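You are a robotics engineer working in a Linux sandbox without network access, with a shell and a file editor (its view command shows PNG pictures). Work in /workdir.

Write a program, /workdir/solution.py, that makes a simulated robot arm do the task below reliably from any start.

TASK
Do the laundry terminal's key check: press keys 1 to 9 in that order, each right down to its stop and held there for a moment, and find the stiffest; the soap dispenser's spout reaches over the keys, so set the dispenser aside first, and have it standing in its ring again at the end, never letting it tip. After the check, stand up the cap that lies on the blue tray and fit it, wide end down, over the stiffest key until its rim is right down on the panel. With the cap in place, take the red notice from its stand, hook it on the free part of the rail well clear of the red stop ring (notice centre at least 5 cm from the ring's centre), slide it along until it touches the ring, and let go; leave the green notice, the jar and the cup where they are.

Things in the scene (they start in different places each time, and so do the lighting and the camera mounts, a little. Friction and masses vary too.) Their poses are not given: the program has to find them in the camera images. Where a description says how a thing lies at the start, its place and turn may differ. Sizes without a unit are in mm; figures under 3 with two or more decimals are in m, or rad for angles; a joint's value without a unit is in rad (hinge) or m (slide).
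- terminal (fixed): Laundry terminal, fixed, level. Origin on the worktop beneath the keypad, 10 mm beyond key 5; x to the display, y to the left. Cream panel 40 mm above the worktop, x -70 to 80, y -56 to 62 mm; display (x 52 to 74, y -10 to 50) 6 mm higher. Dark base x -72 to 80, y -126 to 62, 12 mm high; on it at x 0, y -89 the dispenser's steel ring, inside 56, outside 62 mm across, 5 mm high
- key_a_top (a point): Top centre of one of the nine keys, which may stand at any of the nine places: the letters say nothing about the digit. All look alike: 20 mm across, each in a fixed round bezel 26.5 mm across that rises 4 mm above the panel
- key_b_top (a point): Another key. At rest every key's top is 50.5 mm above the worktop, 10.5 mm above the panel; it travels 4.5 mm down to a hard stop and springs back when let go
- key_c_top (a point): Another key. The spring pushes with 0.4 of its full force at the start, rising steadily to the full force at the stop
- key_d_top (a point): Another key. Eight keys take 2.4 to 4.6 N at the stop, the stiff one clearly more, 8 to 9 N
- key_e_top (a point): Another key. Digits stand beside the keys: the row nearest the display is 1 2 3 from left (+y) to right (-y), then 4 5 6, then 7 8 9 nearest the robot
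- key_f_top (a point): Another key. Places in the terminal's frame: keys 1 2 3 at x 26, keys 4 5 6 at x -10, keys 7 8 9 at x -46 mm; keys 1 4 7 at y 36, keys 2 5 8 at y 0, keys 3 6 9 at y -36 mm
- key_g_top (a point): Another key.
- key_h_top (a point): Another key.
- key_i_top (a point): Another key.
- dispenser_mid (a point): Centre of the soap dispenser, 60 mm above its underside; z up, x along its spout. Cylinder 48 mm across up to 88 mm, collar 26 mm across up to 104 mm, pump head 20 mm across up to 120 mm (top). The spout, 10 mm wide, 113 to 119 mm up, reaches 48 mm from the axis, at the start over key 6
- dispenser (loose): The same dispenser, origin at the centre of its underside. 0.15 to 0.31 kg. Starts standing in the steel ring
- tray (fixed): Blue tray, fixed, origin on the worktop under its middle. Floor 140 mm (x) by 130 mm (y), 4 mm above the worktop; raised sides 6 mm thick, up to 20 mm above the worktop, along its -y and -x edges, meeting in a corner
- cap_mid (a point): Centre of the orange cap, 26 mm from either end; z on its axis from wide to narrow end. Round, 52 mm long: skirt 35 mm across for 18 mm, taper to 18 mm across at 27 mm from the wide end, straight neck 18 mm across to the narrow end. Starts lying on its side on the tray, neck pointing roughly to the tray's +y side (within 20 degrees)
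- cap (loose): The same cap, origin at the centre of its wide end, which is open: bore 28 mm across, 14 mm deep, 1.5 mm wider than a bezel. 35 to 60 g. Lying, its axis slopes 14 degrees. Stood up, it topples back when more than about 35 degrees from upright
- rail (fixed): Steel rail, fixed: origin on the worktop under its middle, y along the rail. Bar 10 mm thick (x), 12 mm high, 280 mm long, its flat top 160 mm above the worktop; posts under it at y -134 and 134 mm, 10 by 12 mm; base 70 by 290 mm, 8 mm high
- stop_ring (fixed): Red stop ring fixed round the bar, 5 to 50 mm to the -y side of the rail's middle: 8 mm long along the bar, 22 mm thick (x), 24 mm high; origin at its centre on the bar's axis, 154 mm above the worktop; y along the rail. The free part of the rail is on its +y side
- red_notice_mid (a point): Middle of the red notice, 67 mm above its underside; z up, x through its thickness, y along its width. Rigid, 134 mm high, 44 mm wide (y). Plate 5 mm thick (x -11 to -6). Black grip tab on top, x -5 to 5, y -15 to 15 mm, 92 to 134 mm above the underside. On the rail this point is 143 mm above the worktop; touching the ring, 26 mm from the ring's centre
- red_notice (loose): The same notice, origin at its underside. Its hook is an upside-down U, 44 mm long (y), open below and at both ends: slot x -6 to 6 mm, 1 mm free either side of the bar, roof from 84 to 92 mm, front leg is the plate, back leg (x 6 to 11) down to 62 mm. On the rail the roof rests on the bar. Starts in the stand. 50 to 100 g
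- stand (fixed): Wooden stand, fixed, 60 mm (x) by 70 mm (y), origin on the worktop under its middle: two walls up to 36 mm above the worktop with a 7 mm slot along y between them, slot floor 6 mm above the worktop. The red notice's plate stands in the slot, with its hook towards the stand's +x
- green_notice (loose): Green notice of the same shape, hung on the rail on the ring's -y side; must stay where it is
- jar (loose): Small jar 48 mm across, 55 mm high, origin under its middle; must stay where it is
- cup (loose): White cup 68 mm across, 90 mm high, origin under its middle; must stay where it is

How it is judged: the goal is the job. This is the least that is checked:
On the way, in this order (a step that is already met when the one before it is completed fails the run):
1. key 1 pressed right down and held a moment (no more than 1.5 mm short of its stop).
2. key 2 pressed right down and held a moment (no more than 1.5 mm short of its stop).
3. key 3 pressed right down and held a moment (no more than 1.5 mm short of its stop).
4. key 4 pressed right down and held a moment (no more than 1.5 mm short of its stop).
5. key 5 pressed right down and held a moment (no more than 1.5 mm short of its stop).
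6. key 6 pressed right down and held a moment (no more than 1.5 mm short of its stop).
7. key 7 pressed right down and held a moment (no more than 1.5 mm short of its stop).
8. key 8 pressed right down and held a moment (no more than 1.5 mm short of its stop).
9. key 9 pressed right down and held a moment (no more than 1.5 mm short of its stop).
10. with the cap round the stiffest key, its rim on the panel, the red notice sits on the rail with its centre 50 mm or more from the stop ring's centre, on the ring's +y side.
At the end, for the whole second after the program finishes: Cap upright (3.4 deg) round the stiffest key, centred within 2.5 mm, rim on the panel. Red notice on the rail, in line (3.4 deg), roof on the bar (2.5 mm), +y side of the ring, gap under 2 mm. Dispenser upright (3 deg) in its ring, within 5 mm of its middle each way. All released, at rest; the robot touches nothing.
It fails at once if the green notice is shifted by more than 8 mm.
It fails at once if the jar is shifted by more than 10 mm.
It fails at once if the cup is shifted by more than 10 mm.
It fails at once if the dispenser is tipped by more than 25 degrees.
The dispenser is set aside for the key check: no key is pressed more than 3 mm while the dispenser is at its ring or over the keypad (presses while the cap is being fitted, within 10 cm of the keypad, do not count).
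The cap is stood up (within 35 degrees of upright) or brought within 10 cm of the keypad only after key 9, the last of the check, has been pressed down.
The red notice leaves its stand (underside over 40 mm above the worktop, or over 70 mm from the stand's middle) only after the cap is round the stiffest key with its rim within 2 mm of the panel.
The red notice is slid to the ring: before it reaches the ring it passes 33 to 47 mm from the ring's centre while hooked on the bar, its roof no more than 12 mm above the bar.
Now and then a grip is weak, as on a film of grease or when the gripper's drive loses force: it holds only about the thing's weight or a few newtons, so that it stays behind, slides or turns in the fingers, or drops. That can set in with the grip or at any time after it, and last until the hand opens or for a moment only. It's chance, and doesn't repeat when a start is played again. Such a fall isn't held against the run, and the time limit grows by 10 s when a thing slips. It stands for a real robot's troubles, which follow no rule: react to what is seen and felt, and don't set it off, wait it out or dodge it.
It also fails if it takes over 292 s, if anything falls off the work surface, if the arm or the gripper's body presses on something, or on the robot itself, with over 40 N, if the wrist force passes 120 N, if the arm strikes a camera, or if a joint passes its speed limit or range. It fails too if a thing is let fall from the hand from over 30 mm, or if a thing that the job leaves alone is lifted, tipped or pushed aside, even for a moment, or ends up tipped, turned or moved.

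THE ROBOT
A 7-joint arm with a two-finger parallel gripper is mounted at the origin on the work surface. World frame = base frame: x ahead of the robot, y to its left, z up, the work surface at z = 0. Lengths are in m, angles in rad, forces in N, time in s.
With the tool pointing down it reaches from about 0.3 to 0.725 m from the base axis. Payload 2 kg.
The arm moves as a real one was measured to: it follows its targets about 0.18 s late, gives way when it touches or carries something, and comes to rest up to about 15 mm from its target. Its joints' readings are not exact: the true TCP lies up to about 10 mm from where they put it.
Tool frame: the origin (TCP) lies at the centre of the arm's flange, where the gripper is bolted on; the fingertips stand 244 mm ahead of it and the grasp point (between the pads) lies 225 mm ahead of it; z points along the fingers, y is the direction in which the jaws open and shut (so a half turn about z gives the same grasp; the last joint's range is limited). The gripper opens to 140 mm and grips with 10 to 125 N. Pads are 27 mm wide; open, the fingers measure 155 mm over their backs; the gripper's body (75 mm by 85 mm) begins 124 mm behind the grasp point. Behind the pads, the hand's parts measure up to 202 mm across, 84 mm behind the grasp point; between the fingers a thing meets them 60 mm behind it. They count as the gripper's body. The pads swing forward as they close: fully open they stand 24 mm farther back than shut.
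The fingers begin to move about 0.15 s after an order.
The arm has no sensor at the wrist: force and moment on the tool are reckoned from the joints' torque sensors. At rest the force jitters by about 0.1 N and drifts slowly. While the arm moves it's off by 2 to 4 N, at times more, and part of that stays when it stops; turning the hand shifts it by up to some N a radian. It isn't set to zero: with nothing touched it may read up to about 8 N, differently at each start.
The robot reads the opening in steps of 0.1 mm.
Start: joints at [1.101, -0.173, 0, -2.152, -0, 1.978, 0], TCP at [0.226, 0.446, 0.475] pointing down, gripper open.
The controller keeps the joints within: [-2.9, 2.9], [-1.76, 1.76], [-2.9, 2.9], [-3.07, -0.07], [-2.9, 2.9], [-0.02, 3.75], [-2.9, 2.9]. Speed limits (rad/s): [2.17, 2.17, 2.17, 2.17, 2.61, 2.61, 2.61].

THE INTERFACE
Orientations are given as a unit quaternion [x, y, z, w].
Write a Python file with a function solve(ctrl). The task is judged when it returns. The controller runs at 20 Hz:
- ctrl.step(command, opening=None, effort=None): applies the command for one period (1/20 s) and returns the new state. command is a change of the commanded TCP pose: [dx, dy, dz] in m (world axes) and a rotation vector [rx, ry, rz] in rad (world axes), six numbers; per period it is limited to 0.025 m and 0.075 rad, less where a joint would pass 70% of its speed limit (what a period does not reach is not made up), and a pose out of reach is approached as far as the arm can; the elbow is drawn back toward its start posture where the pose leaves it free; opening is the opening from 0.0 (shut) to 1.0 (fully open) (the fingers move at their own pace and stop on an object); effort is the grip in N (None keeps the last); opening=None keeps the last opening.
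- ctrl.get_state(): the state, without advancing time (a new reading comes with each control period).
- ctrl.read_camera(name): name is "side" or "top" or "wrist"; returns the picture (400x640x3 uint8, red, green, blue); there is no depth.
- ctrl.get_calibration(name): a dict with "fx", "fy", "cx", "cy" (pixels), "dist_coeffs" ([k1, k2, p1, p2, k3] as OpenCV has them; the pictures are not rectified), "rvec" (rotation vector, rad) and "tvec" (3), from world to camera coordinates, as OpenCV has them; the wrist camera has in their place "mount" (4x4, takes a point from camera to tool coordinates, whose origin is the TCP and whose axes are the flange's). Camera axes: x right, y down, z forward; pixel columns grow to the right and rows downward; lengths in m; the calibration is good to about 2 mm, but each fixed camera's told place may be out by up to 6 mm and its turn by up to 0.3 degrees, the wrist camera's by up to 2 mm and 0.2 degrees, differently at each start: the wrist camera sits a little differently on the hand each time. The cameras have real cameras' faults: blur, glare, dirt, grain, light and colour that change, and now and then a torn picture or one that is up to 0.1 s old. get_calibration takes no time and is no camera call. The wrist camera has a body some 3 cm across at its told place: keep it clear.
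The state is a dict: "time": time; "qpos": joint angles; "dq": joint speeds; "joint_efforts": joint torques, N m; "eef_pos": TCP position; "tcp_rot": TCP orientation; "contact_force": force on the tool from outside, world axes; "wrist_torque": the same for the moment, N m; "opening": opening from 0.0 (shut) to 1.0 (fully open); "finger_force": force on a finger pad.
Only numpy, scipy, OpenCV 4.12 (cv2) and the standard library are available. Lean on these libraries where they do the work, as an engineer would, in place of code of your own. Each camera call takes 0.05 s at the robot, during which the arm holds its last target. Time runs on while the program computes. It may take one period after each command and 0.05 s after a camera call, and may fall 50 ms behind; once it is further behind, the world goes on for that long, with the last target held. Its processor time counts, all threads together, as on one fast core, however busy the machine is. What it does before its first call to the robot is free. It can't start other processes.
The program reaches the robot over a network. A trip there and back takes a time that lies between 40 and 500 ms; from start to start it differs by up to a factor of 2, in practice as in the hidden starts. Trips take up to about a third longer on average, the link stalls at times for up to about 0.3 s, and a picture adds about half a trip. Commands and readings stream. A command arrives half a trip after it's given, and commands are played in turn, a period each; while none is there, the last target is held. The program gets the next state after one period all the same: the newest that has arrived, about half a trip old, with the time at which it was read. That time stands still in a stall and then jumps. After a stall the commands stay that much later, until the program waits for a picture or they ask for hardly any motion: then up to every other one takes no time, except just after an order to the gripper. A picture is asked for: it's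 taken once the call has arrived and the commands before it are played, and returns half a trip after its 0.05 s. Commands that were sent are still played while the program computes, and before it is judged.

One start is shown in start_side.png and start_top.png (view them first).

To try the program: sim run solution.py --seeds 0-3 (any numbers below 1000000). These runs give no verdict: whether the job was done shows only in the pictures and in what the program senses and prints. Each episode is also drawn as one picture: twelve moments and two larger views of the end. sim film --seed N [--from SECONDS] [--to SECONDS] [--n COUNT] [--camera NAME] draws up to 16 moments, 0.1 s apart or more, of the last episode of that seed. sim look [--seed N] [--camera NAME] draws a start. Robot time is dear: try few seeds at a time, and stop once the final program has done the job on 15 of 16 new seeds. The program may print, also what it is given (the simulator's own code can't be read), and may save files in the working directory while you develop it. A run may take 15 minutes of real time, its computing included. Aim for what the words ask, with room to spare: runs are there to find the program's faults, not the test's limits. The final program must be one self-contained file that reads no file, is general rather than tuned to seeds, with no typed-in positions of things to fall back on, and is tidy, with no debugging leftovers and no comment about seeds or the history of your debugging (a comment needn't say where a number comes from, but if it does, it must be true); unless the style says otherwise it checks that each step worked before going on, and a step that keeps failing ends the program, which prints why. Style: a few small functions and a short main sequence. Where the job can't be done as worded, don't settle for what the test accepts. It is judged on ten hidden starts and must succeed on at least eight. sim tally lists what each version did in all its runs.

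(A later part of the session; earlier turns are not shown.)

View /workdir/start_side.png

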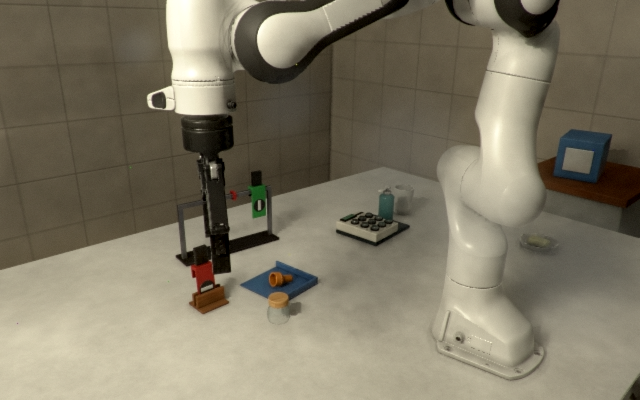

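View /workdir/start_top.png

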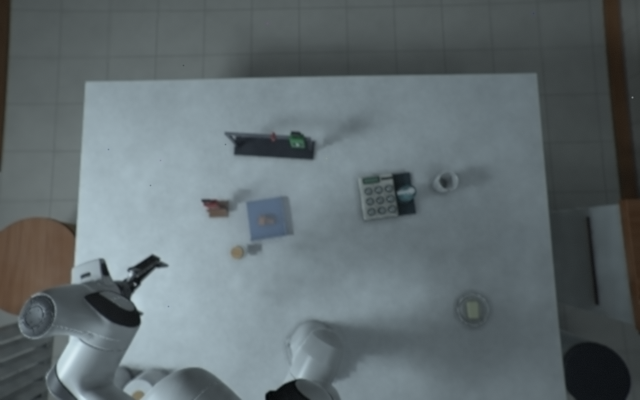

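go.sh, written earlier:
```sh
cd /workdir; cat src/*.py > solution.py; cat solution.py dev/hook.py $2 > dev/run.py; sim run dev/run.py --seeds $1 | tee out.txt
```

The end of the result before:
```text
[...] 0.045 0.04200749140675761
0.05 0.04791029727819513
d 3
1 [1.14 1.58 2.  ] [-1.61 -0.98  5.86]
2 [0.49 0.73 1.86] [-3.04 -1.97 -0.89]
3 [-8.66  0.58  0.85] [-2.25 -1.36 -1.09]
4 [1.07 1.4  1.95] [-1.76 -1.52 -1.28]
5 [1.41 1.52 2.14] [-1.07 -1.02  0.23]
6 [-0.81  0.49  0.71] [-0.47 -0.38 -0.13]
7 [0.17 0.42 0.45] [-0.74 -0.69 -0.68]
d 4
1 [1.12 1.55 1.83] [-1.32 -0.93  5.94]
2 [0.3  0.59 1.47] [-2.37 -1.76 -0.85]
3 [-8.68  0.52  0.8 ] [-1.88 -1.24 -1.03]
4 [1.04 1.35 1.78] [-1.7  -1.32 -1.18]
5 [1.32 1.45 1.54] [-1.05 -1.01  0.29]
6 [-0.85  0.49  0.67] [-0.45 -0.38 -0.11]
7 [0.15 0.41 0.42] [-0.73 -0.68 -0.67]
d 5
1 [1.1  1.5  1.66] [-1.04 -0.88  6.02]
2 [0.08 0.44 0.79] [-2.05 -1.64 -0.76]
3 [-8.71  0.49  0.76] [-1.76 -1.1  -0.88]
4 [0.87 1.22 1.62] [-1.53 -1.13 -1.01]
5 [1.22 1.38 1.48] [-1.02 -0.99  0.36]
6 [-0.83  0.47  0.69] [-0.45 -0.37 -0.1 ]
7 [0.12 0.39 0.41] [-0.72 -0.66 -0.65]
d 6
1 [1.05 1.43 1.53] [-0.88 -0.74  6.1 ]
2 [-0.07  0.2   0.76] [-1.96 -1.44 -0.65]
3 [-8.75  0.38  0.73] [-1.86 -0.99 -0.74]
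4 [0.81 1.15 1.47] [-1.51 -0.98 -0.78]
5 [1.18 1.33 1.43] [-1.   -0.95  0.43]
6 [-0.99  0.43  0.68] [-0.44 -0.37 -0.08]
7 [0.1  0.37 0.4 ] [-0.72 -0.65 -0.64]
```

```bash
cd /workdir; cat >> dev/a4.py <<'E'
Vs=gf(V,2,axis=0);nv=np.sum(N*Vs,1)*N[:,2]
grid([plot([(t,q[:,2]),(t,C[:,2])],w=1500),plot([(t,np.clip(nv,-.2,.2)),(t,-.8*q[:,2]*N[:,2]**2),(t,N[:,2]**2/5)],w=1500,h=400)]+[plot([(t,q[:,j]) for j in range(7)],w=1500,h=400)],1)
E
python3 dev/a4.py 6cc3 >/dev/null
```

View /workdir/m.png

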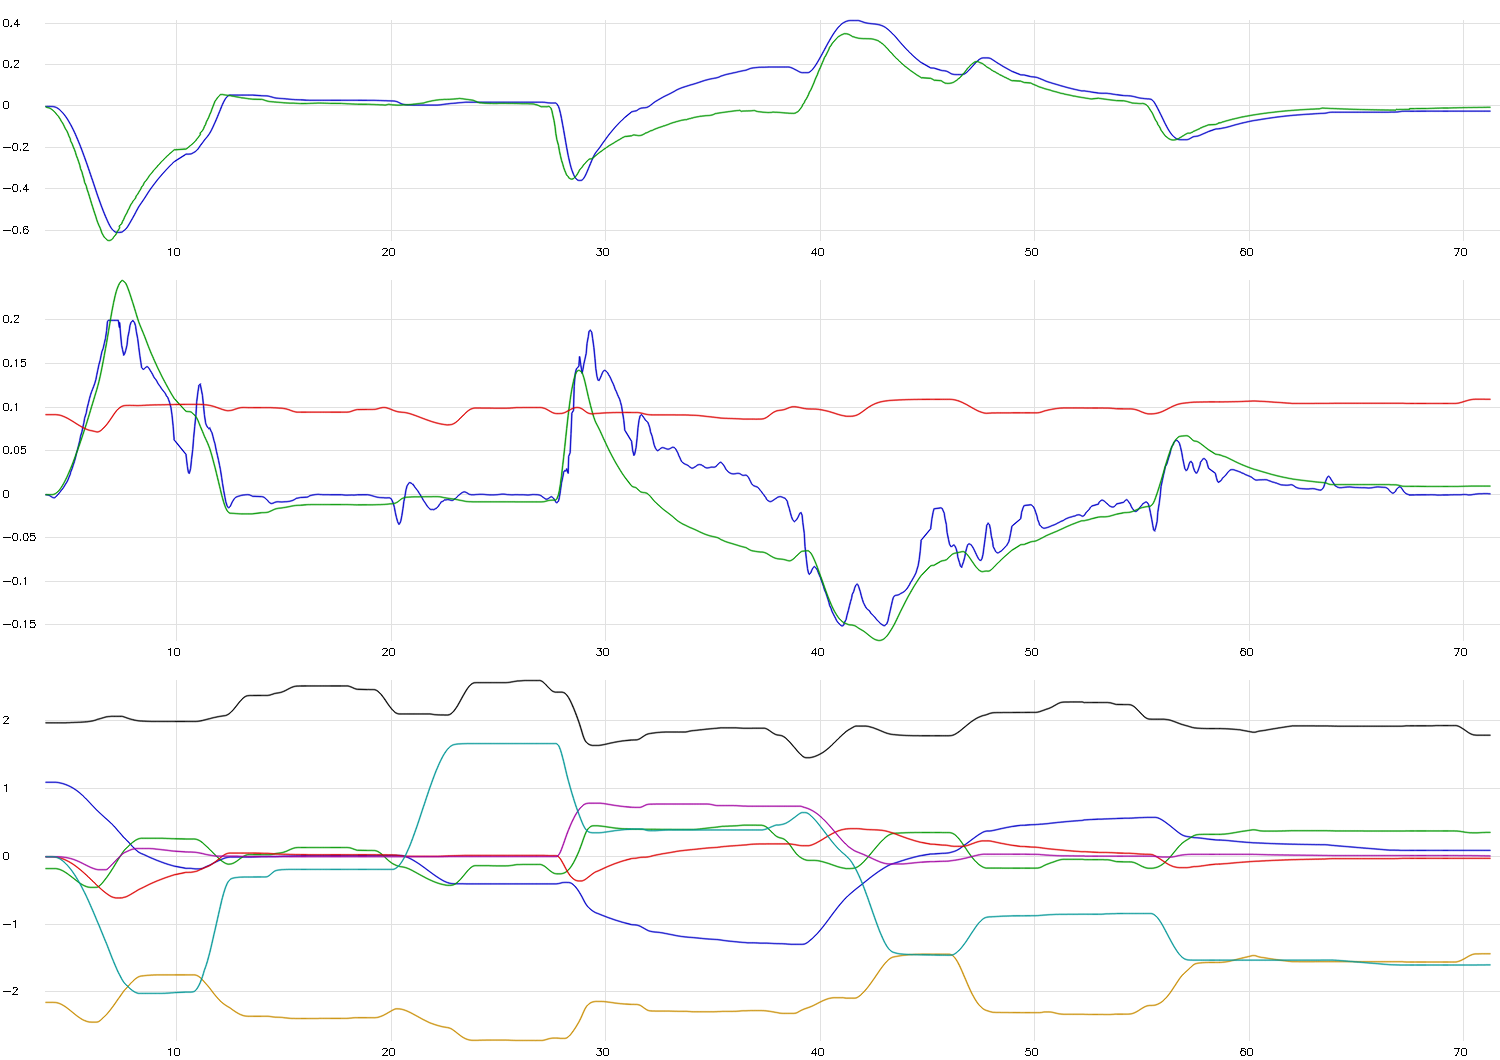

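```bash
cd /workdir; cat >> dev/a4.py <<'E'
q0=np.array([1.101,-0.173,0,-2.152,0,1.978,0])
Ns=N*np.sign(N[:,2:3]);y=np.sum(Ns[1:]*np.diff(q,axis=0),1);A=(Ns*(q0-q))[1:]
y=gf(y,15);A=gf(A,15,axis=0);w=np.linalg.lstsq(A,y,rcond=None)[0];print('W',w,np.std(A@w-y)/np.std(y))
for sel in ([2,4],[1,2,3],[1,2,3,4,5],[2,5],[1,2]):
    w=np.linalg.lstsq(A[:,sel],y,rcond=None)[0];print('W',sel,w,np.std(A[:,sel]@w-y)/np.std(y))
i=np.searchsorted(t,36);print('W',q[i],Ns[i])
E
python3 dev/a4.py 6cc3 | grep W
```

```text
W [-0.0003  0.0064  0.0347 -0.1877  0.0203  0.0443 -0.0017] 0.09124597455516843
W [2, 4] [0.0336 0.0341] 0.11758504222315058
W [1, 2, 3] [ 0.1373  0.0324 -1.7528] 0.23507301503881337
W [1, 2, 3, 4, 5] [ 0.0272  0.0331 -0.3519  0.0221  0.0434] 0.09805407642770309
W [2, 5] [0.0327 0.168 ] 0.21040647130163542
W [1, 2] [-0.0389  0.0368] 0.40782813220226155
W [-1.2551  0.4574  0.1648 -2.2821  0.7553  1.9044  0.3961] [-0.6652  0.042   0.6602 -0.0307 -0.2386  0.1832  0.1689]
```

```bash
cd /workdir; PYTHONPATH=dev python3 - <<'E'
from ed import sub
sub('dev/a4.py',"[:,2]*qc[2]","[:,[2,4]]@qc[[2,4]]","C=cmds(.04)","C=cmds(.035)","(3,4,5,6)","(4,5)","(.03,.035,.04,.045,.05)","(.025,.03,.033,.035,.04)")
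s=open('dev/a4.py').read();open('dev/a4.py','w').write(s[:s.index('Vs=gf')])
E
python3 dev/a4.py 6cc3
```

View /workdir/m.png

```text
0.025 0.052617035602143564
0.03 0.024584082365834904
0.033 0.019891685348988396
0.035 0.018830751037149533
0.04 0.023821383315628247
d 4
1 [0.64 0.79 0.94] [-1.25 -0.87  0.07]
2 [0.3  0.59 1.09] [-2.49 -1.82 -1.21]
3 [-1.27  0.19  0.72] [-0.68 -0.47 -0.22]
4 [1.16 1.35 1.79] [-1.43 -1.28 -1.13]
5 [0.95 0.97 1.25] [-0.99 -0.94 -0.59]
6 [0.08 0.49 0.67] [-0.45 -0.38 -0.11]
7 [0.3  0.38 0.4 ] [-0.68 -0.67 -0.65]
d 5
1 [0.55 0.68 0.87] [-0.97 -0.83  0.17]
2 [0.08 0.43 0.8 ] [-2.05 -1.65 -1.16]
3 [-1.38  0.17  0.68] [-0.53 -0.31 -0.09]
4 [1.04 1.27 1.62] [-1.34 -1.12 -0.98]
5 [0.87 0.9  0.93] [-0.98 -0.88 -0.42]
6 [0.02 0.47 0.69] [-0.44 -0.37 -0.1 ]
7 [0.27 0.36 0.38] [-0.67 -0.66 -0.65]
```

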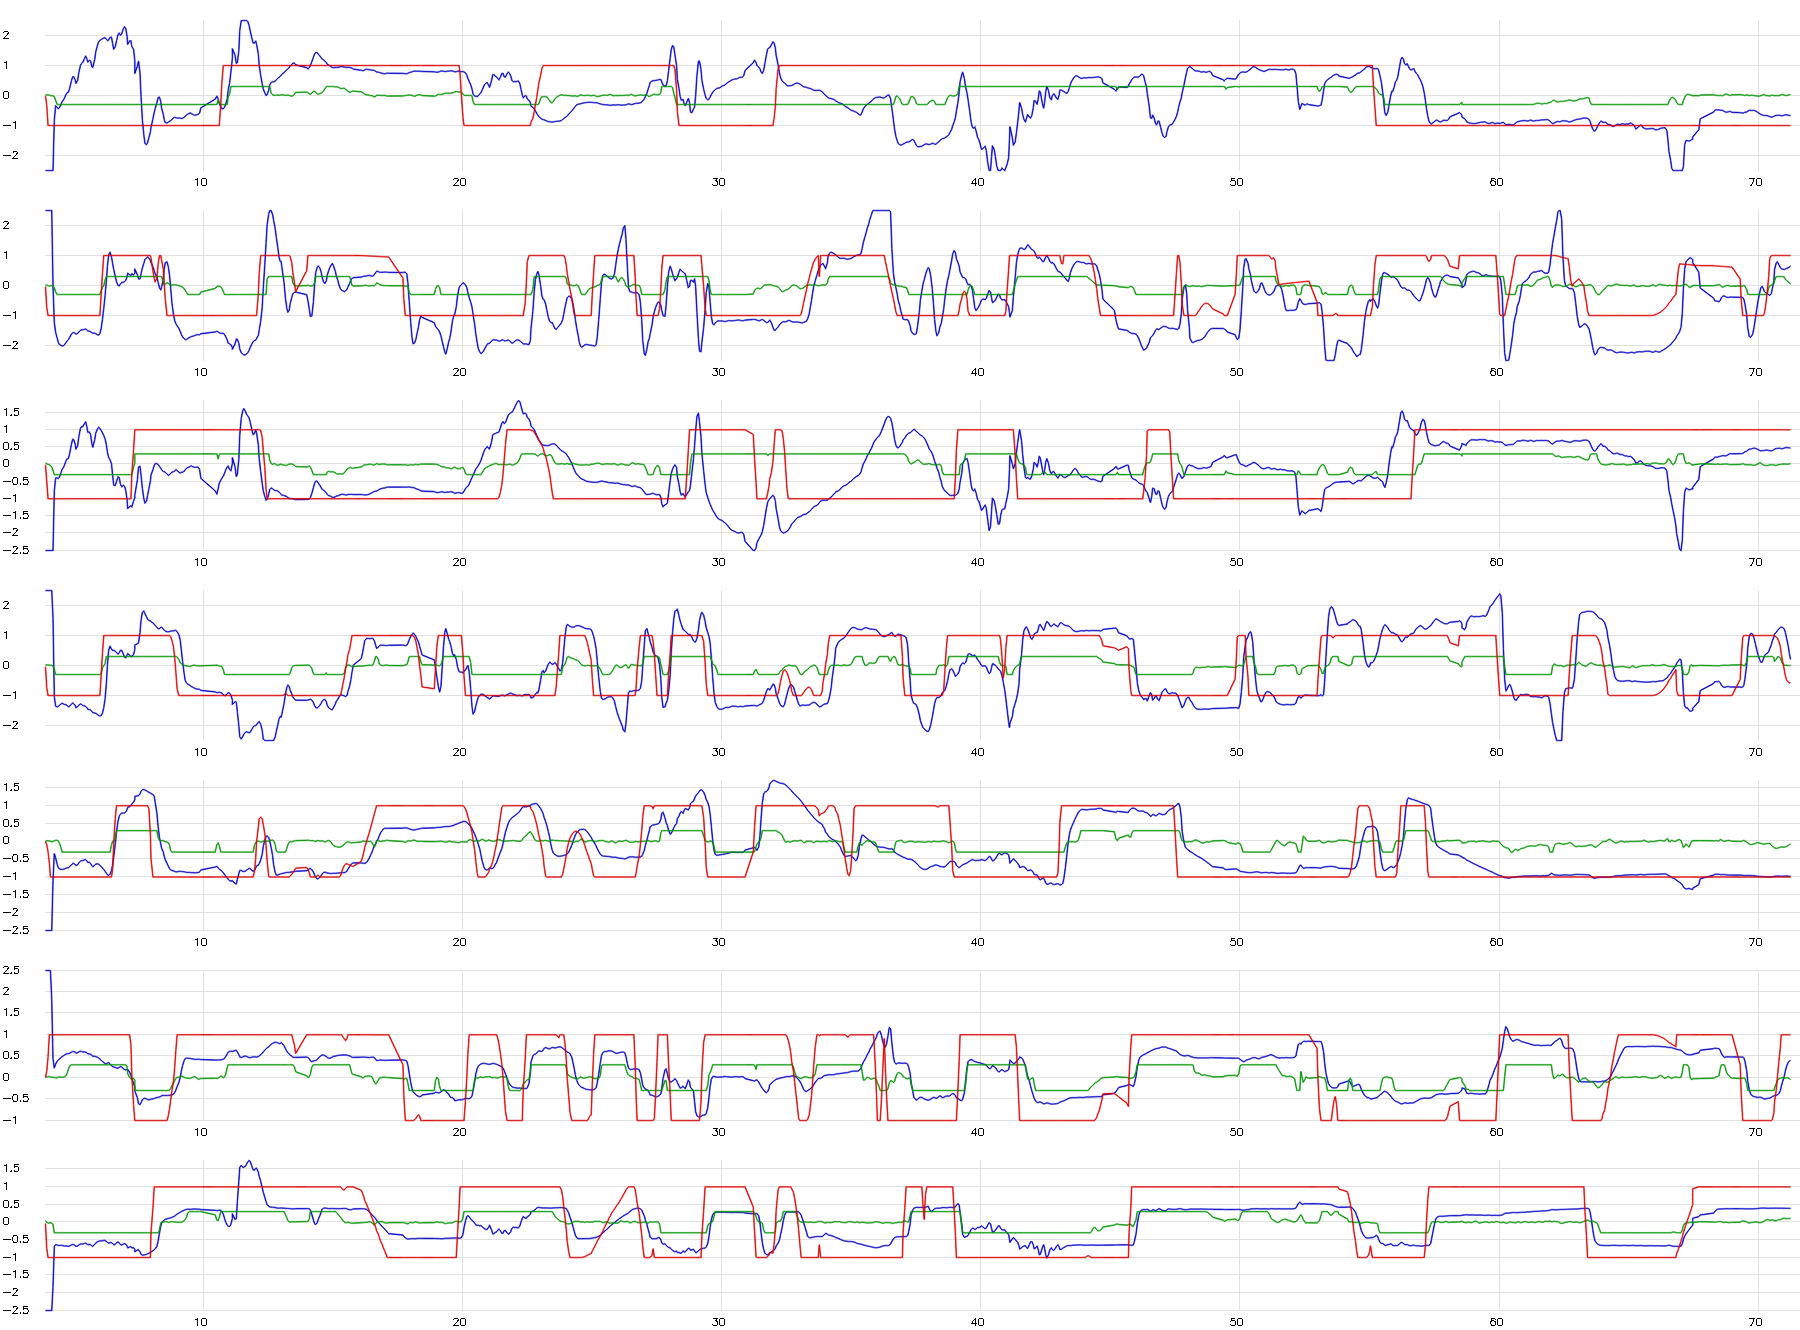

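```bash
cd /workdir; PYTHONPATH=dev python3 - <<'E'
from ed import sub
sub('dev/fake.py',".04*(np.eye(7)-Ji@J)[:,2]*s.qc[2]",".034*(np.eye(7)-Ji@J)[:,[2,4]]@s.qc[[2,4]]","var=.15","var=.08","[.95,1.13,.75,","[.88,1.13,.8,")
sub('src/b_arm.py','-.04 * self.state["qpos"][2] * np.eye(7)[2]','-ELBOW_PULL * self.state["qpos"]',"[.15, .95, .15, 1.05, .6, .37, .43]","[.15, 1., .15, 1.1, .8, .39, .47]","[0, -.3, 0, -.2, 0, .03, -.14])","[0, -.4, 0, -.1, 0, .04, -.14])\nELBOW_PULL = np.array([0, 0, .034, 0, .034, 0, 0])      # per period, toward the start posture")
E
cat > dev/tune.py <<'E'
from fake import *
import glob
from multiprocessing import Pool
src=''.join(open(f).read() for f in sorted(glob.glob('src/*.py')))
def mk(f,ki,g): return src.replace('1.1 * DT',ki+' * DT').replace('2.2 * DT',g+' * DT').replace('[.15, 1., .15,','[%s, 1., %s,'%(f,f))
def t2(src,seed,side=-1.6,r=.38):
    G={};exec(src,G);c=Fake(seed);a=G['Arm'](c);R=[];Q=[];tk=a.tick
    def tick(*x,**k): tk(*x,**k);Q.append(c.q.copy())
    a.tick=tick
    def st(): t=c.t;a.settle(1e-3,4);R.append(c.t-t)
    T=G['tilted'];a.move(T([r,0,.04],side,0));st();G['travel'](a,T([r,0,.06],side,G['PICK_TILT']),.07);st();a.move(T([r,0,.03],side,G['PICK_TILT']));st();a.wait(4)
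    G['half_turn'](a,np.array([r,0,.07]),side);st();a.wait(3);G['travel'](a,T([r,0,.1],0,0));st()
    return np.r_[R,abs(np.array(Q)[:,6]).max()]
if __name__=='__main__':
  with Pool(4) as P:
    for f in (.15,.4,.65):
      for ki,g in (('0.8','1.2'),('1.1','2.2'),('.8','3')):
            print(f,ki,g,np.mean(P.starmap(test,[(mk(f,ki,g),s) for s in range(8)]),0).round(2),np.mean(P.starmap(t2,[(mk(f,ki,g),s) for s in range(8)]),0).round(2))
  for side in (1.3,1.48,1.75):
    print(side,[t2(src,0,side,r)[-1].round(2) for r in (.36,.4,.44)])
E
OMP_NUM_THREADS=1 python3 dev/tune.py
```

```text
0.15 0.8 1.2 [1.76 0.37 1.39 0.93 1.33] [0.97 1.79 1.24 0.35 1.38 2.6 ]
0.15 1.1 2.2 [1.62 0.34 1.4  0.78 1.32] [0.96 1.61 0.87 0.29 1.22 2.6 ]
0.15 .8 3 [1.69 0.37 1.33 0.92 1.33] [0.94 1.85 0.82 0.29 1.41 2.6 ]
0.4 0.8 1.2 [1.94 0.4  1.4  0.9  1.33] [0.85 1.86 1.16 0.5  1.29 2.6 ]
0.4 1.1 2.2 [1.71 0.36 1.39 0.74 1.33] [0.81 1.64 0.88 0.43 1.24 2.6 ]
0.4 .8 3 [1.78 0.39 1.32 0.97 1.34] [0.8  1.9  0.83 0.42 1.28 2.6 ]
0.65 0.8 1.2 [1.93 0.42 1.4  0.83 1.32] [0.65 1.94 1.11 0.55 1.36 2.6 ]
0.65 1.1 2.2 [1.76 0.39 1.4  0.78 1.32] [0.61 1.69 0.89 0.46 1.26 2.6 ]
0.65 .8 3 [1.77 0.42 1.32 0.92 1.32] [0.61 1.96 0.86 0.53 1.29 2.6 ]
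1.3 [np.float64(2.68), np.float64(2.62), np.float64(2.56)]
1.48 [np.float64(2.65), np.float64(2.6), np.float64(2.54)]
1.75 [np.float64(2.61), np.float64(2.57), np.float64(2.51)]
```

```bash
cd /workdir; PYTHONPATH=dev python3 - <<'E'
from ed import sub
sub('src/b_arm.py',"[.15, 1., .15,","[.3, 1., .3,","abs(self.width - width) > 5 * MM","not -7 * MM < self.width - width < 3 * MM")
sub('src/d_vision.py',"    return np.maximum(np.float32(rgb) @ np.float32([[1], [0], [-1]]), 0)","    red, _, blue = np.split(np.float32(rgb), 3, axis=-1)\n    return 250 * np.maximum(red - blue, 0) / (red + 50)")
s=open('src/i_cap.py').read()
a=s.index('def stand_cap_up');b=s.index('def sight_key')
s=s[:a]+'''def touch_worktop(arm):
    """Lower the leaning hand until the pads' lower corners touch; returns their height."""
    set_down(arm, "hand", 35 * MM)
    arm.wait(.3, (X, Y, Z))
    return apply(arm.pose, [13.5 * MM, 0, fingertip_reach(arm.width)])[2]


def stand_cap_up(arm, site):
    def neck_grip(cap, height):
        tips = np.r_[apply(cap, 9 * MM * Z)[:2], cap[2, 3] - 2 * MM + height]
        return tilted(tips, heading_of(cap), PICK_TILT) @ shift(-FINGERTIP * Z)

    travel(arm, neck_grip(site.cap, 40 * MM), .07)
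    cap = locate(arm, "cap", CAP, [site.cap], .025, tint=orangeness)
    arm.move(neck_grip(cap, 12 * MM))
    cap = at_height(cap, touch_worktop(arm) + 15 * MM)
    rise(arm, 3 * MM)
    cap = locate(arm, "cap", CAP, [cap], .02, tint=orangeness)
    arm.move(neck_grip(cap, .5 * MM))
    arm.settle(1.2 * MM)
    grip = Grip(arm, "cap", CAP, cap, orangeness, 18 * MM)
    half_turn(arm, place(arm.goal) + 42 * MM * Z, heading_of(cap))
    site.cap = standing_cap(site.ground(place(arm.goal @ grip.in_hand)))
    set_down(arm, "cap", 35 * MM)
    arm.fingers(60 * MM)
    arm.move(shift(45 * MM * Z) @ arm.goal @ shift(-20 * MM * Z))


'''+s[b:]
open('src/i_cap.py','w').write(s)
sub('src/i_cap.py',", free=(0, 1, 5))",")")
sub('src/f_common.py',"effort=60, free=(0, 1))","effort=35)","pose, free, tint)[0]\n        self.arm","pose, (0, 1), tint)[0]\n        self.arm")
sub('src/g_disp.py',"48 * MM)","48 * MM, 60)")
sub('src/c_models.py',"box((-11, 11), (-35, 35), (6, 36)","box((-9.5, 9.5), (-35, 35), (6, 36)","[8.5, 0, 6]) * MM)","[8.5, 0, 6]) * MM)\nLEANING = turn(np.radians(2.5) * Y)     # the hook's weight tips the notice in the stand's slot")
sub('src/j_notice.py',"posed(NOTICE, NOTICE_IN_STAND)","posed(NOTICE, NOTICE_IN_STAND @ LEANING)","[stand @ NOTICE_IN_STAND], .015)","[stand @ NOTICE_IN_STAND @ LEANING], .015) @ LEANING.T","10 * MM)\n    rise","10 * MM, 60)\n    rise")
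E
python3 dev/refit.py CAP 6cc3; cp m.png m3.png; cp data/6cc3.pkl data/old3.pkl; bash dev/go.sh 3 dev/one.py;  python3 dev/show.py 6cc3 77 175
```

View /workdir/m.png

View /workdir/m2.png

```text
6cc3 2 [502.6  24.   35.8] yaw 2.6 0.55 [-0.1  4.1 55. ]
6cc3 3 [514.4  29.   24.8] yaw -162.0 0.65 [14.2 -1.5 12.4]
6cc3 4 [517.   26.   24.8] yaw -157.7 0.95 [15.   1.8 13. ]
6cc3 5 [517.   26.1  24.8] yaw -157.8 0.95 [15.   1.8 13. ]
6cc3 7 [ 358.5 -167.    20.8] yaw 59.0 0.58 [26.1  5.8 41.1]
seed 3: ran (186.47 s, 3.57 s of it while the program computed)
  peaks (forces smoothed over 0.04 s; joint_speed as a share of its limit): {'wrist_N': 12.31, 'joint_speed': 0.56}
  printed:
    held dispenser 0.99 [ 0.2 -0.4]
    key forces, relative to the softest (N): [0.  1.3 0.8 0.4 0.3 1.4 1.3 5.3 1.1]
    key 8 is the stiffest
    held cap 0.99 [0.2 0.2]
    held cap 1.0 [0. 0.]
    held cap 0.99 [0.2 0. ]
    seat [ 0.75701881 -1.4056502   3.03663212]
    seat [ 1.32353513 -1.32939865  3.0354581 ]
    seat [-0.23270956  1.03201529  3.02112655]
    seat [-0.22915021  0.30945263  2.97622227]
    seat [ 1.02301967 -1.6242523   3.00438593]
    seat [1.32004183 0.70213743 2.81396775]
    seat [-0.24618033  1.73339338  2.98347908]
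    seat [ 0.11918759 -1.46615231  3.01457551]
    seat [ 1.46278616 -1.88587152  2.96903884]
    cap_key: the cap does not go over the key's bezel
    giving up: cap_key failed 1 times
    LOG 6cc3 survey_terminal 0-8 move_dispenser 8-25 check_keys 25-77 find_cap 77-82 pick_cap 82-87 lay_cap_out 82-96 stand_cap_up 96-115 find_cap 115-120 pick_cap 120-125 fit_cap 120-182
seed 3 drawn, picture: /workdir/pics/film_8_3.png
1 run
7 t 82.2 ['CAP'] [514.6  27.1  26.3] yaw -165.8 0.72 | hand [498.6  24.7  92.8] yaw 19.9 | rel [15.8  3.3 66.5]
8 t 85.8 ['CAP'] [515.9  27.6  26.3] yaw -165.8 0.86 | hand [501.8  23.9  38.7] yaw 14.1 | rel [14.6 -0.2 12.4]
10 t 99.7 ['CAP'] [ 315.1 -153.5   22.3] yaw 77.7 0.62 | hand [ 321.5 -170.2   71.2] yaw -108.5 | rel [34.4 11.7 37.2]
11 t 104.7 ['CAP'] [ 319.2 -144.6   13.8] yaw 73.8 0.57 | hand [ 310.8 -178.5   21.6] yaw -102.1 | rel [-11.8  -0.9  33.8]
12 t 107.3 ['CAP'] [ 317.8 -146.9   13.8] yaw 73.8 0.73 | hand [ 311.8 -168.3   22.4] yaw -106.4 | rel [-4.4  0.2 23.4]
13 t 119.9 ['CAP'] [ 321.1 -157.6   33.3] yaw 2.4 0.72 | hand [ 316.2 -154.6  120.7] yaw 1.6 | rel [ 4.9  2.9 87.4]
14 t 124.0 ['CAP'] [ 325.3 -157.6   33.3] yaw 2.4 1.00 | hand [ 321.8 -157.7   56.1] yaw 1.7 | rel [ 3.5 -0.  22.7]
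17 t 130.6 ['TERMINAL'] [ 576.8 -239.2    5.2] yaw 1.8 0.94 | hand [ 635.9 -270.8  116.3] yaw 1.7 | rel [-58.1 -33.8 111. ]
18 t 133.4 ['TERMINAL'] [ 576.9 -238.4    5.5] yaw 1.9 0.93 | hand [ 636.7 -270.8   98. ] yaw 1.6 | rel [-59.3 -34.7  92. ]
18 t 133.4 ['CAP'] [ 641.3 -270.6   71.5] yaw 0.0 1.00 | hand [ 636.7 -270.8   98. ] yaw 1.6 | rel [ 4.4 -0.2 26.6]
19 t 136.1 ['TERMINAL'] [ 577.9 -238.9    5.5] yaw 1.9 0.93 | hand [ 526.6 -239.5  117.5] yaw 1.7 | rel [ 51.6   0.3 112. ]
20 t 138.6 ['TERMINAL'] [ 578.  -238.1    5.5] yaw 1.9 0.93 | hand [ 527.7 -240.8  105. ] yaw 1.7 | rel [50.4 -1.6 99.5]
21 t 141.4 ['TERMINAL'] [ 577.9 -238.     5.5] yaw 1.9 0.95 | hand [ 527.1 -240.7  104.4] yaw 1.8 | rel [50.9 -1.5 98.9]
22 t 143.8 ['TERMINAL'] [ 578.1 -238.     5.5] yaw 1.9 0.91 | hand [ 527.8 -240.8  105.4] yaw 1.7 | rel [ 50.2  -1.7 100. ]
23 t 146.7 ['TERMINAL'] [ 577.8 -237.9    5.5] yaw 1.9 0.91 | hand [ 528.3 -240.   103.8] yaw 1.8 | rel [49.5 -0.9 98.4]
24 t 148.5 ['TERMINAL'] [ 578.  -238.     5.5] yaw 1.9 0.93 | hand [ 527.5 -238.9  105.1] yaw 1.8 | rel [50.5  0.4 99.6]
25 t 151.5 ['TERMINAL'] [ 578.1 -238.1    5.5] yaw 1.9 0.94 | hand [ 527.4 -238.8  104.5] yaw 1.8 | rel [50.6  0.5 99.1]
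26 t 154.0 ['TERMINAL'] [ 578.1 -238.1    5.5] yaw 1.9 0.93 | hand [ 527.4 -238.8  105.1] yaw 1.8 | rel [50.7  0.6 99.7]
27 t 156.9 ['TERMINAL'] [ 578.  -238.1    5.5] yaw 1.9 0.94 | hand [ 526.2 -239.5  104.4] yaw 1.7 | rel [51.8 -0.2 98.9]
28 t 158.7 ['TERMINAL'] [ 578.  -238.1    5.5] yaw 1.9 0.92 | hand [ 527.6 -241.   105.2] yaw 1.7 | rel [50.4 -1.7 99.8]
29 t 161.6 ['TERMINAL'] [ 578.  -238.1    5.5] yaw 1.9 0.93 | hand [ 527.5 -241.   103.9] yaw 1.7 | rel [50.5 -1.7 98.4]
30 t 164.2 ['TERMINAL'] [ 578.1 -238.1    5.5] yaw 1.9 0.94 | hand [ 528.4 -239.5  105.1] yaw 1.8 | rel [49.6 -0.1 99.6]
31 t 167.7 ['TERMINAL'] [ 578.2 -238.     5.5] yaw 1.9 0.95 | hand [ 527.9 -238.5  104.5] yaw 1.8 | rel [50.1  0.9 99. ]
32 t 170.2 ['TERMINAL'] [ 577.9 -238.1    5.5] yaw 1.9 0.94 | hand [ 527.  -238.1  105.1] yaw 1.8 | rel [50.9  1.4 99.6]
33 t 172.9 ['TERMINAL'] [ 578.2 -238.     5.5] yaw 1.9 0.94 | hand [ 526.8 -238.   104.2] yaw 1.8 | rel [51.3  1.4 98.8]
34 t 174.9 ['TERMINAL'] [ 578.1 -238.1    5.5] yaw 1.9 0.92 | hand [ 526.7 -240.9  105.2] yaw 1.7 | rel [51.3 -1.6 99.9]
[-1.2791 -0.7293 -0.4446 -2.8493 -0.0351  1.6342 -2.6925] [ 0.0092  0.5352  0.5366 -1.4894  0.7703  2.6366  1.514 ]
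```

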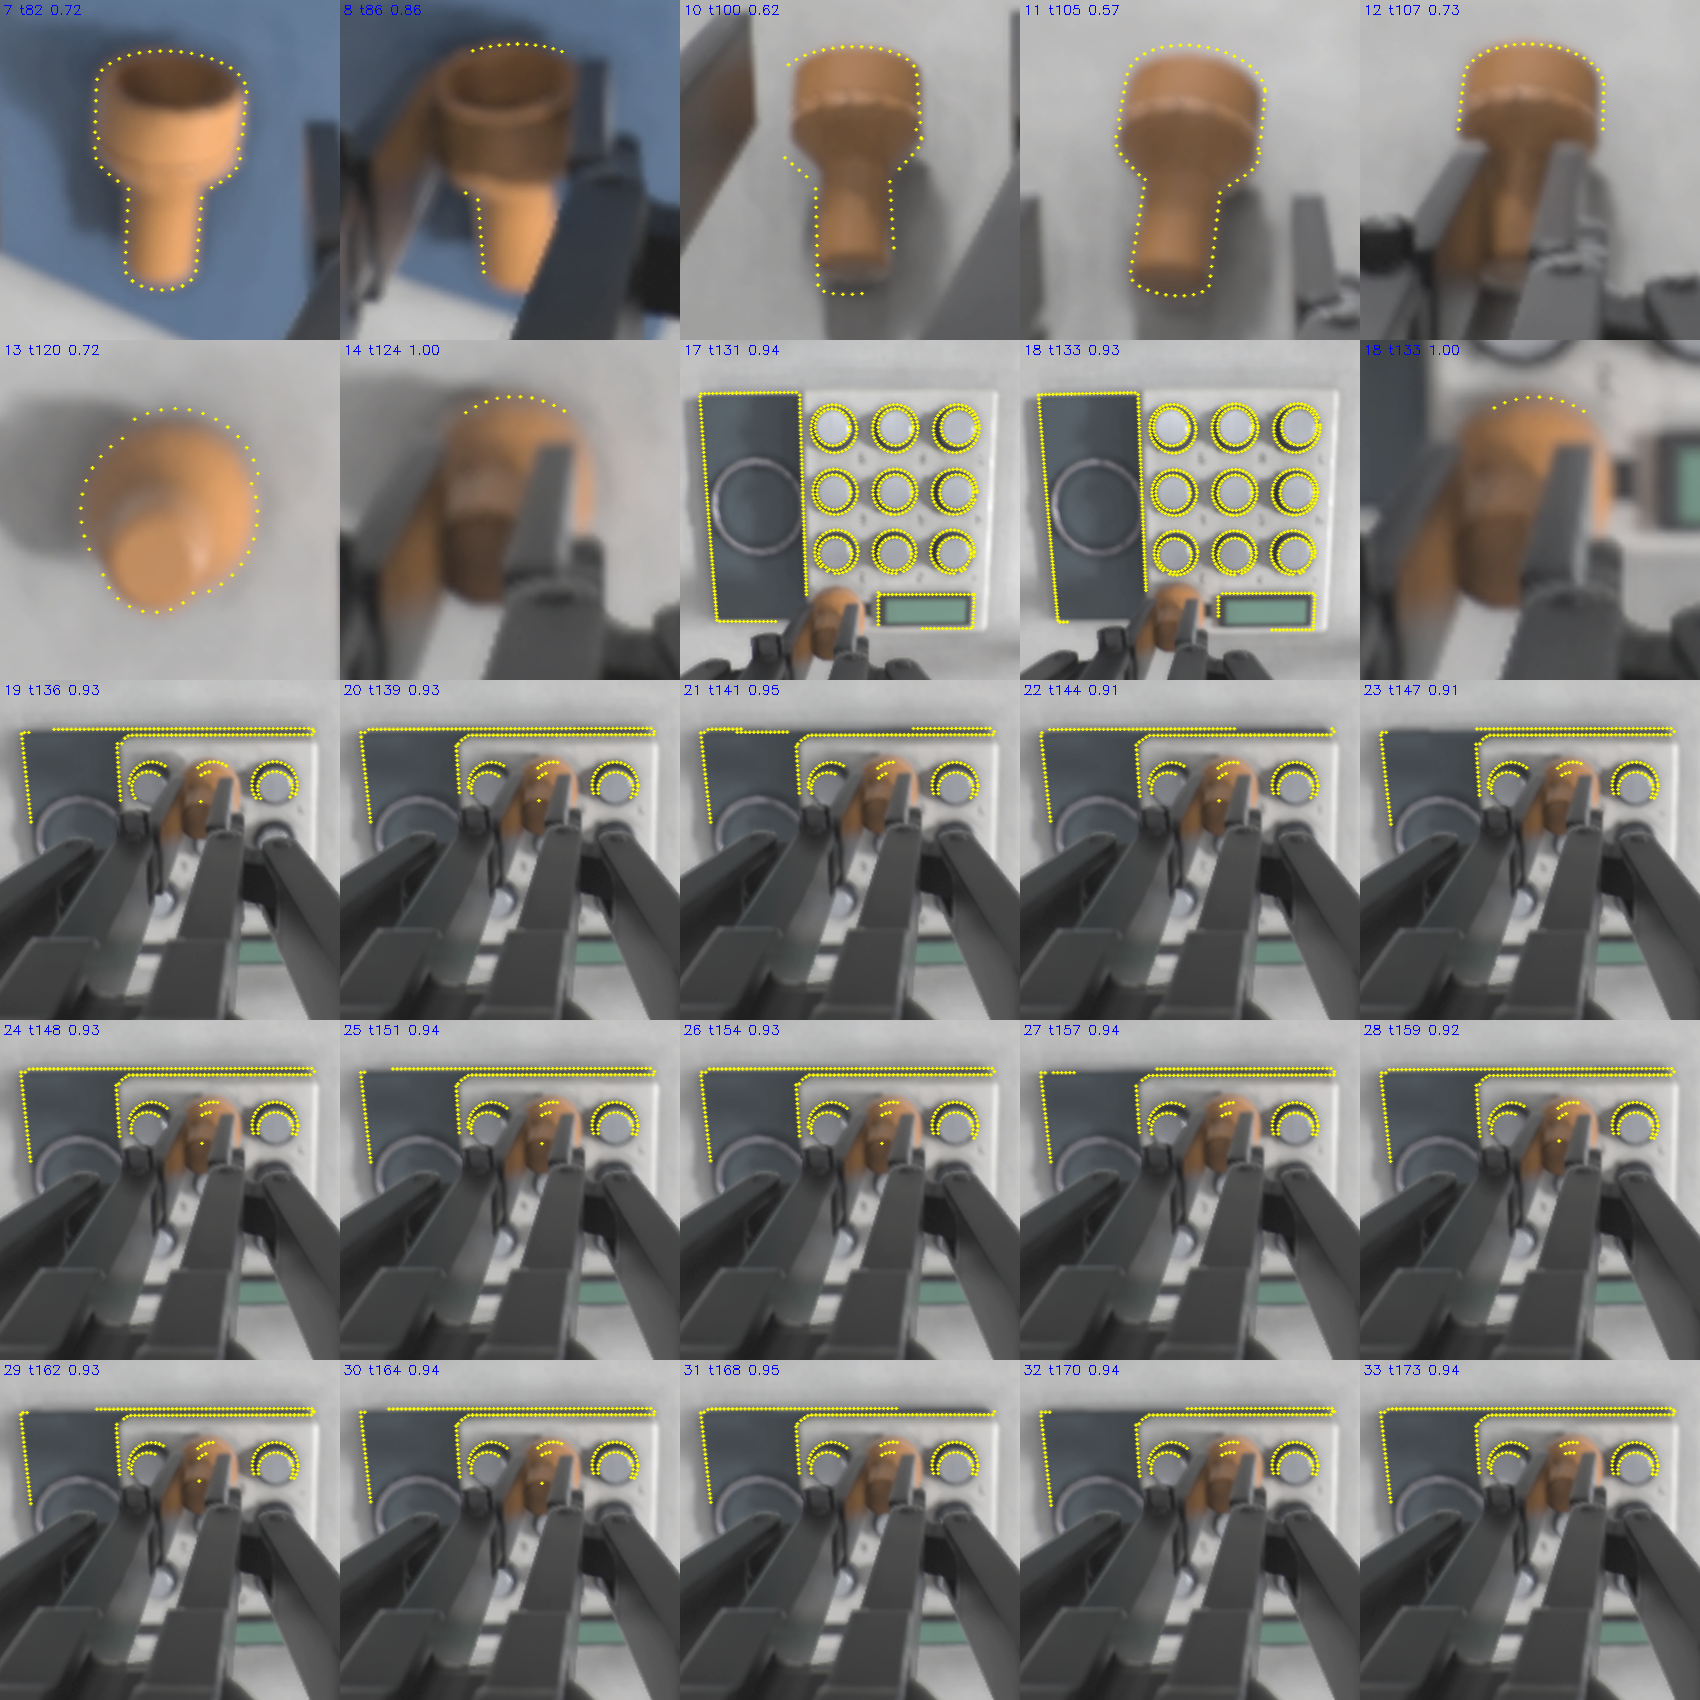

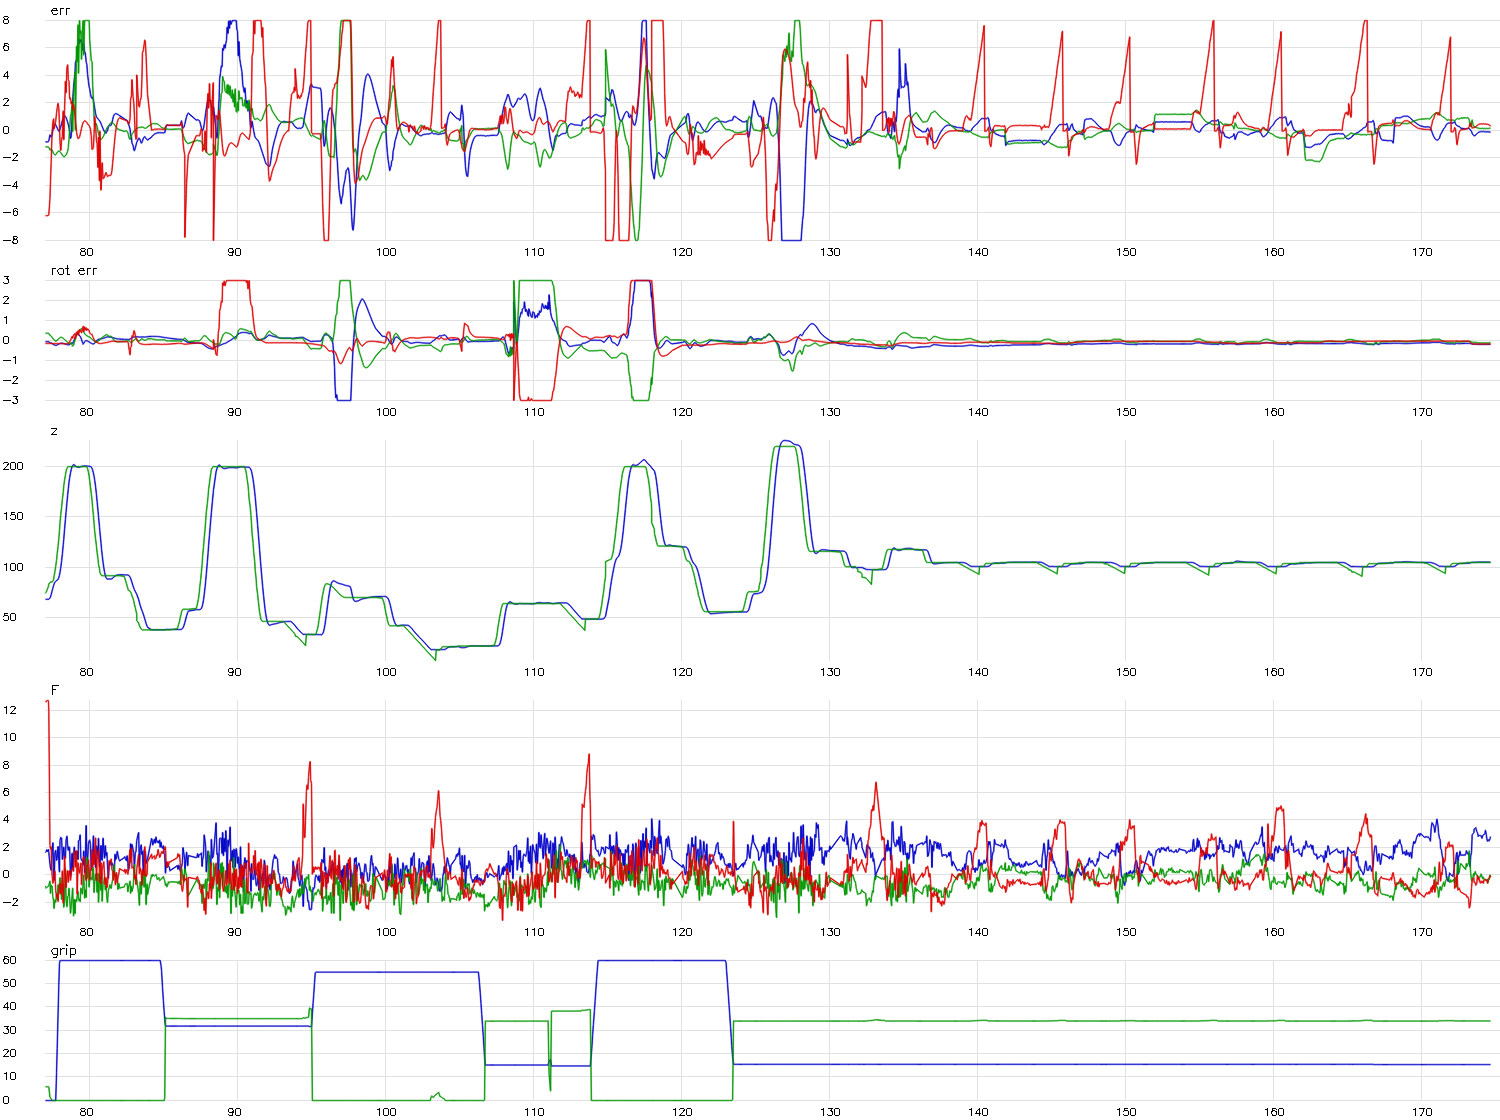

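```bash
cd /workdir; cp data/6cc3.pkl data/b3.pkl; cat > dev/v4.py <<'E'
from lib import *
L=pickle.load(open('data/b3.pkl','rb'))
D={}
for f in L['fits']:
    if f[2]==['CAP'] and (f[0] not in D or f[5][1]>D[f[0]][5][1]): D[f[0]]=f
lin=lambda w:(lambda c:np.float32(c)@np.float32(w)[:,None])
T=dict(norm=orangeness,rb=lin([1,0,-1]),b=lin([0,0,-1]),mix=lin([.6,0,-1]),all=all_colours,lum=lin([.3,.6,.1]),n2=lambda c:250*np.maximum(lin([1,0,-1])(c),0)/(lin([.5,0,.5])(c)+50))
for n in (7,11,13,14,18):
    v=View(*L['views'][n])
    for k,t in T.items():
        p,sh=v.fit(CAP,D[n][5][0],(0,1,5),t);e=v.model_edges(posed(CAP,p),t);o,c=v.edge_offsets(*e,t,3)
        print(n,k,(place(np.linalg.inv(L['views'][n][2])@p)*1e3).round(2),'%.2f bias %.2f sd %.2f'%(sh,np.median(o),o.std()))
grid([cv2.resize(L['views'][n][0][150:260,230:340,::-1],None,fx=6,fy=6,interpolation=2) for n in (17,18,27,14)])
E
python3 dev/v4.py
```

View /workdir/m.png

```text
7 norm [15.75  3.28 66.53] 0.70 bias -0.78 sd 0.55
7 rb [14.96  3.23 66.53] 1.00 bias -0.28 sd 0.37
7 b [16.12  4.02 66.53] 0.44 bias -0.42 sd 1.83
7 mix [15.04  3.19 66.53] 0.95 bias -0.61 sd 0.39
7 all [14.96  3.15 66.53] 0.98 bias -0.46 sd 0.38
7 lum [10.97 10.23 66.52] 0.40 bias -0.10 sd 1.96
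7 n2 [16.08  3.48 66.53] 0.61 bias -0.89 sd 0.65
11 norm [-11.77  -0.96  33.81] 0.61 bias -0.98 sd 0.92
11 rb [-10.06  -0.34  31.05] 0.55 bias -1.10 sd 1.05
11 b [-9.93 -1.1  30.85] 0.53 bias -0.76 sd 1.13
11 mix [-9.89 -1.29 30.8 ] 0.51 bias -1.21 sd 1.04
11 all [-11.63  -0.56  33.57] 0.61 bias -0.97 sd 0.79
11 lum [-10.    -0.9   30.96] 0.57 bias -0.19 sd 1.77
11 n2 [-11.81  -0.42  33.87] 0.49 bias -1.30 sd 1.04
13 norm [ 5.08  2.91 87.4 ] 0.70 bias -0.59 sd 0.74
13 rb [ 4.94  2.98 87.4 ] 0.66 bias -0.65 sd 0.83
13 b [ 5.1   3.73 87.4 ] 0.80 bias -0.60 sd 0.76
13 mix [ 6.38  3.87 87.4 ] 0.72 bias -0.77 sd 0.79
13 all [ 5.09  2.97 87.4 ] 0.72 bias -0.74 sd 0.64
13 lum [ 5.15  2.61 87.4 ] 0.41 bias 0.65 sd 1.56
13 n2 [ 4.82  2.81 87.4 ] 0.74 bias -0.72 sd 0.84
14 norm [ 3.45 -0.09 22.74] 0.90 bias 0.01 sd 0.67
14 rb [ 3.67 -0.06 22.74] 0.89 bias -0.06 sd 0.60
14 b [ 0.64  5.01 22.74] 1.00 bias 0.14 sd 0.81
14 mix [ 2.11  2.39 22.74] 0.82 bias -0.06 sd 1.19
14 all [ 3.2   0.29 22.74] 0.90 bias -0.01 sd 0.90
14 lum [ 0.37  5.   22.74] 0.85 bias 0.28 sd 0.87
14 n2 [ 3.56  0.17 22.74] 0.78 bias -0.03 sd 0.66
18 norm [ 4.46 -0.27 26.56] 1.00 bias 0.02 sd 0.37
18 rb [ 4.88 -1.24 26.56] 1.00 bias 0.02 sd 0.36
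18 b [ 3.04  1.84 26.57] 0.91 bias -0.00 sd 0.57
18 mix [ 3.69  1.16 26.57] 1.00 bias -0.03 sd 0.31
18 all [ 4.23 -0.16 26.56] 1.00 bias 0.06 sd 0.43
18 lum [ 2.45  2.56 26.57] 0.83 bias 0.09 sd 0.88
18 n2 [ 4.78 -0.38 26.56] 1.00 bias 0.13 sd 0.46
```

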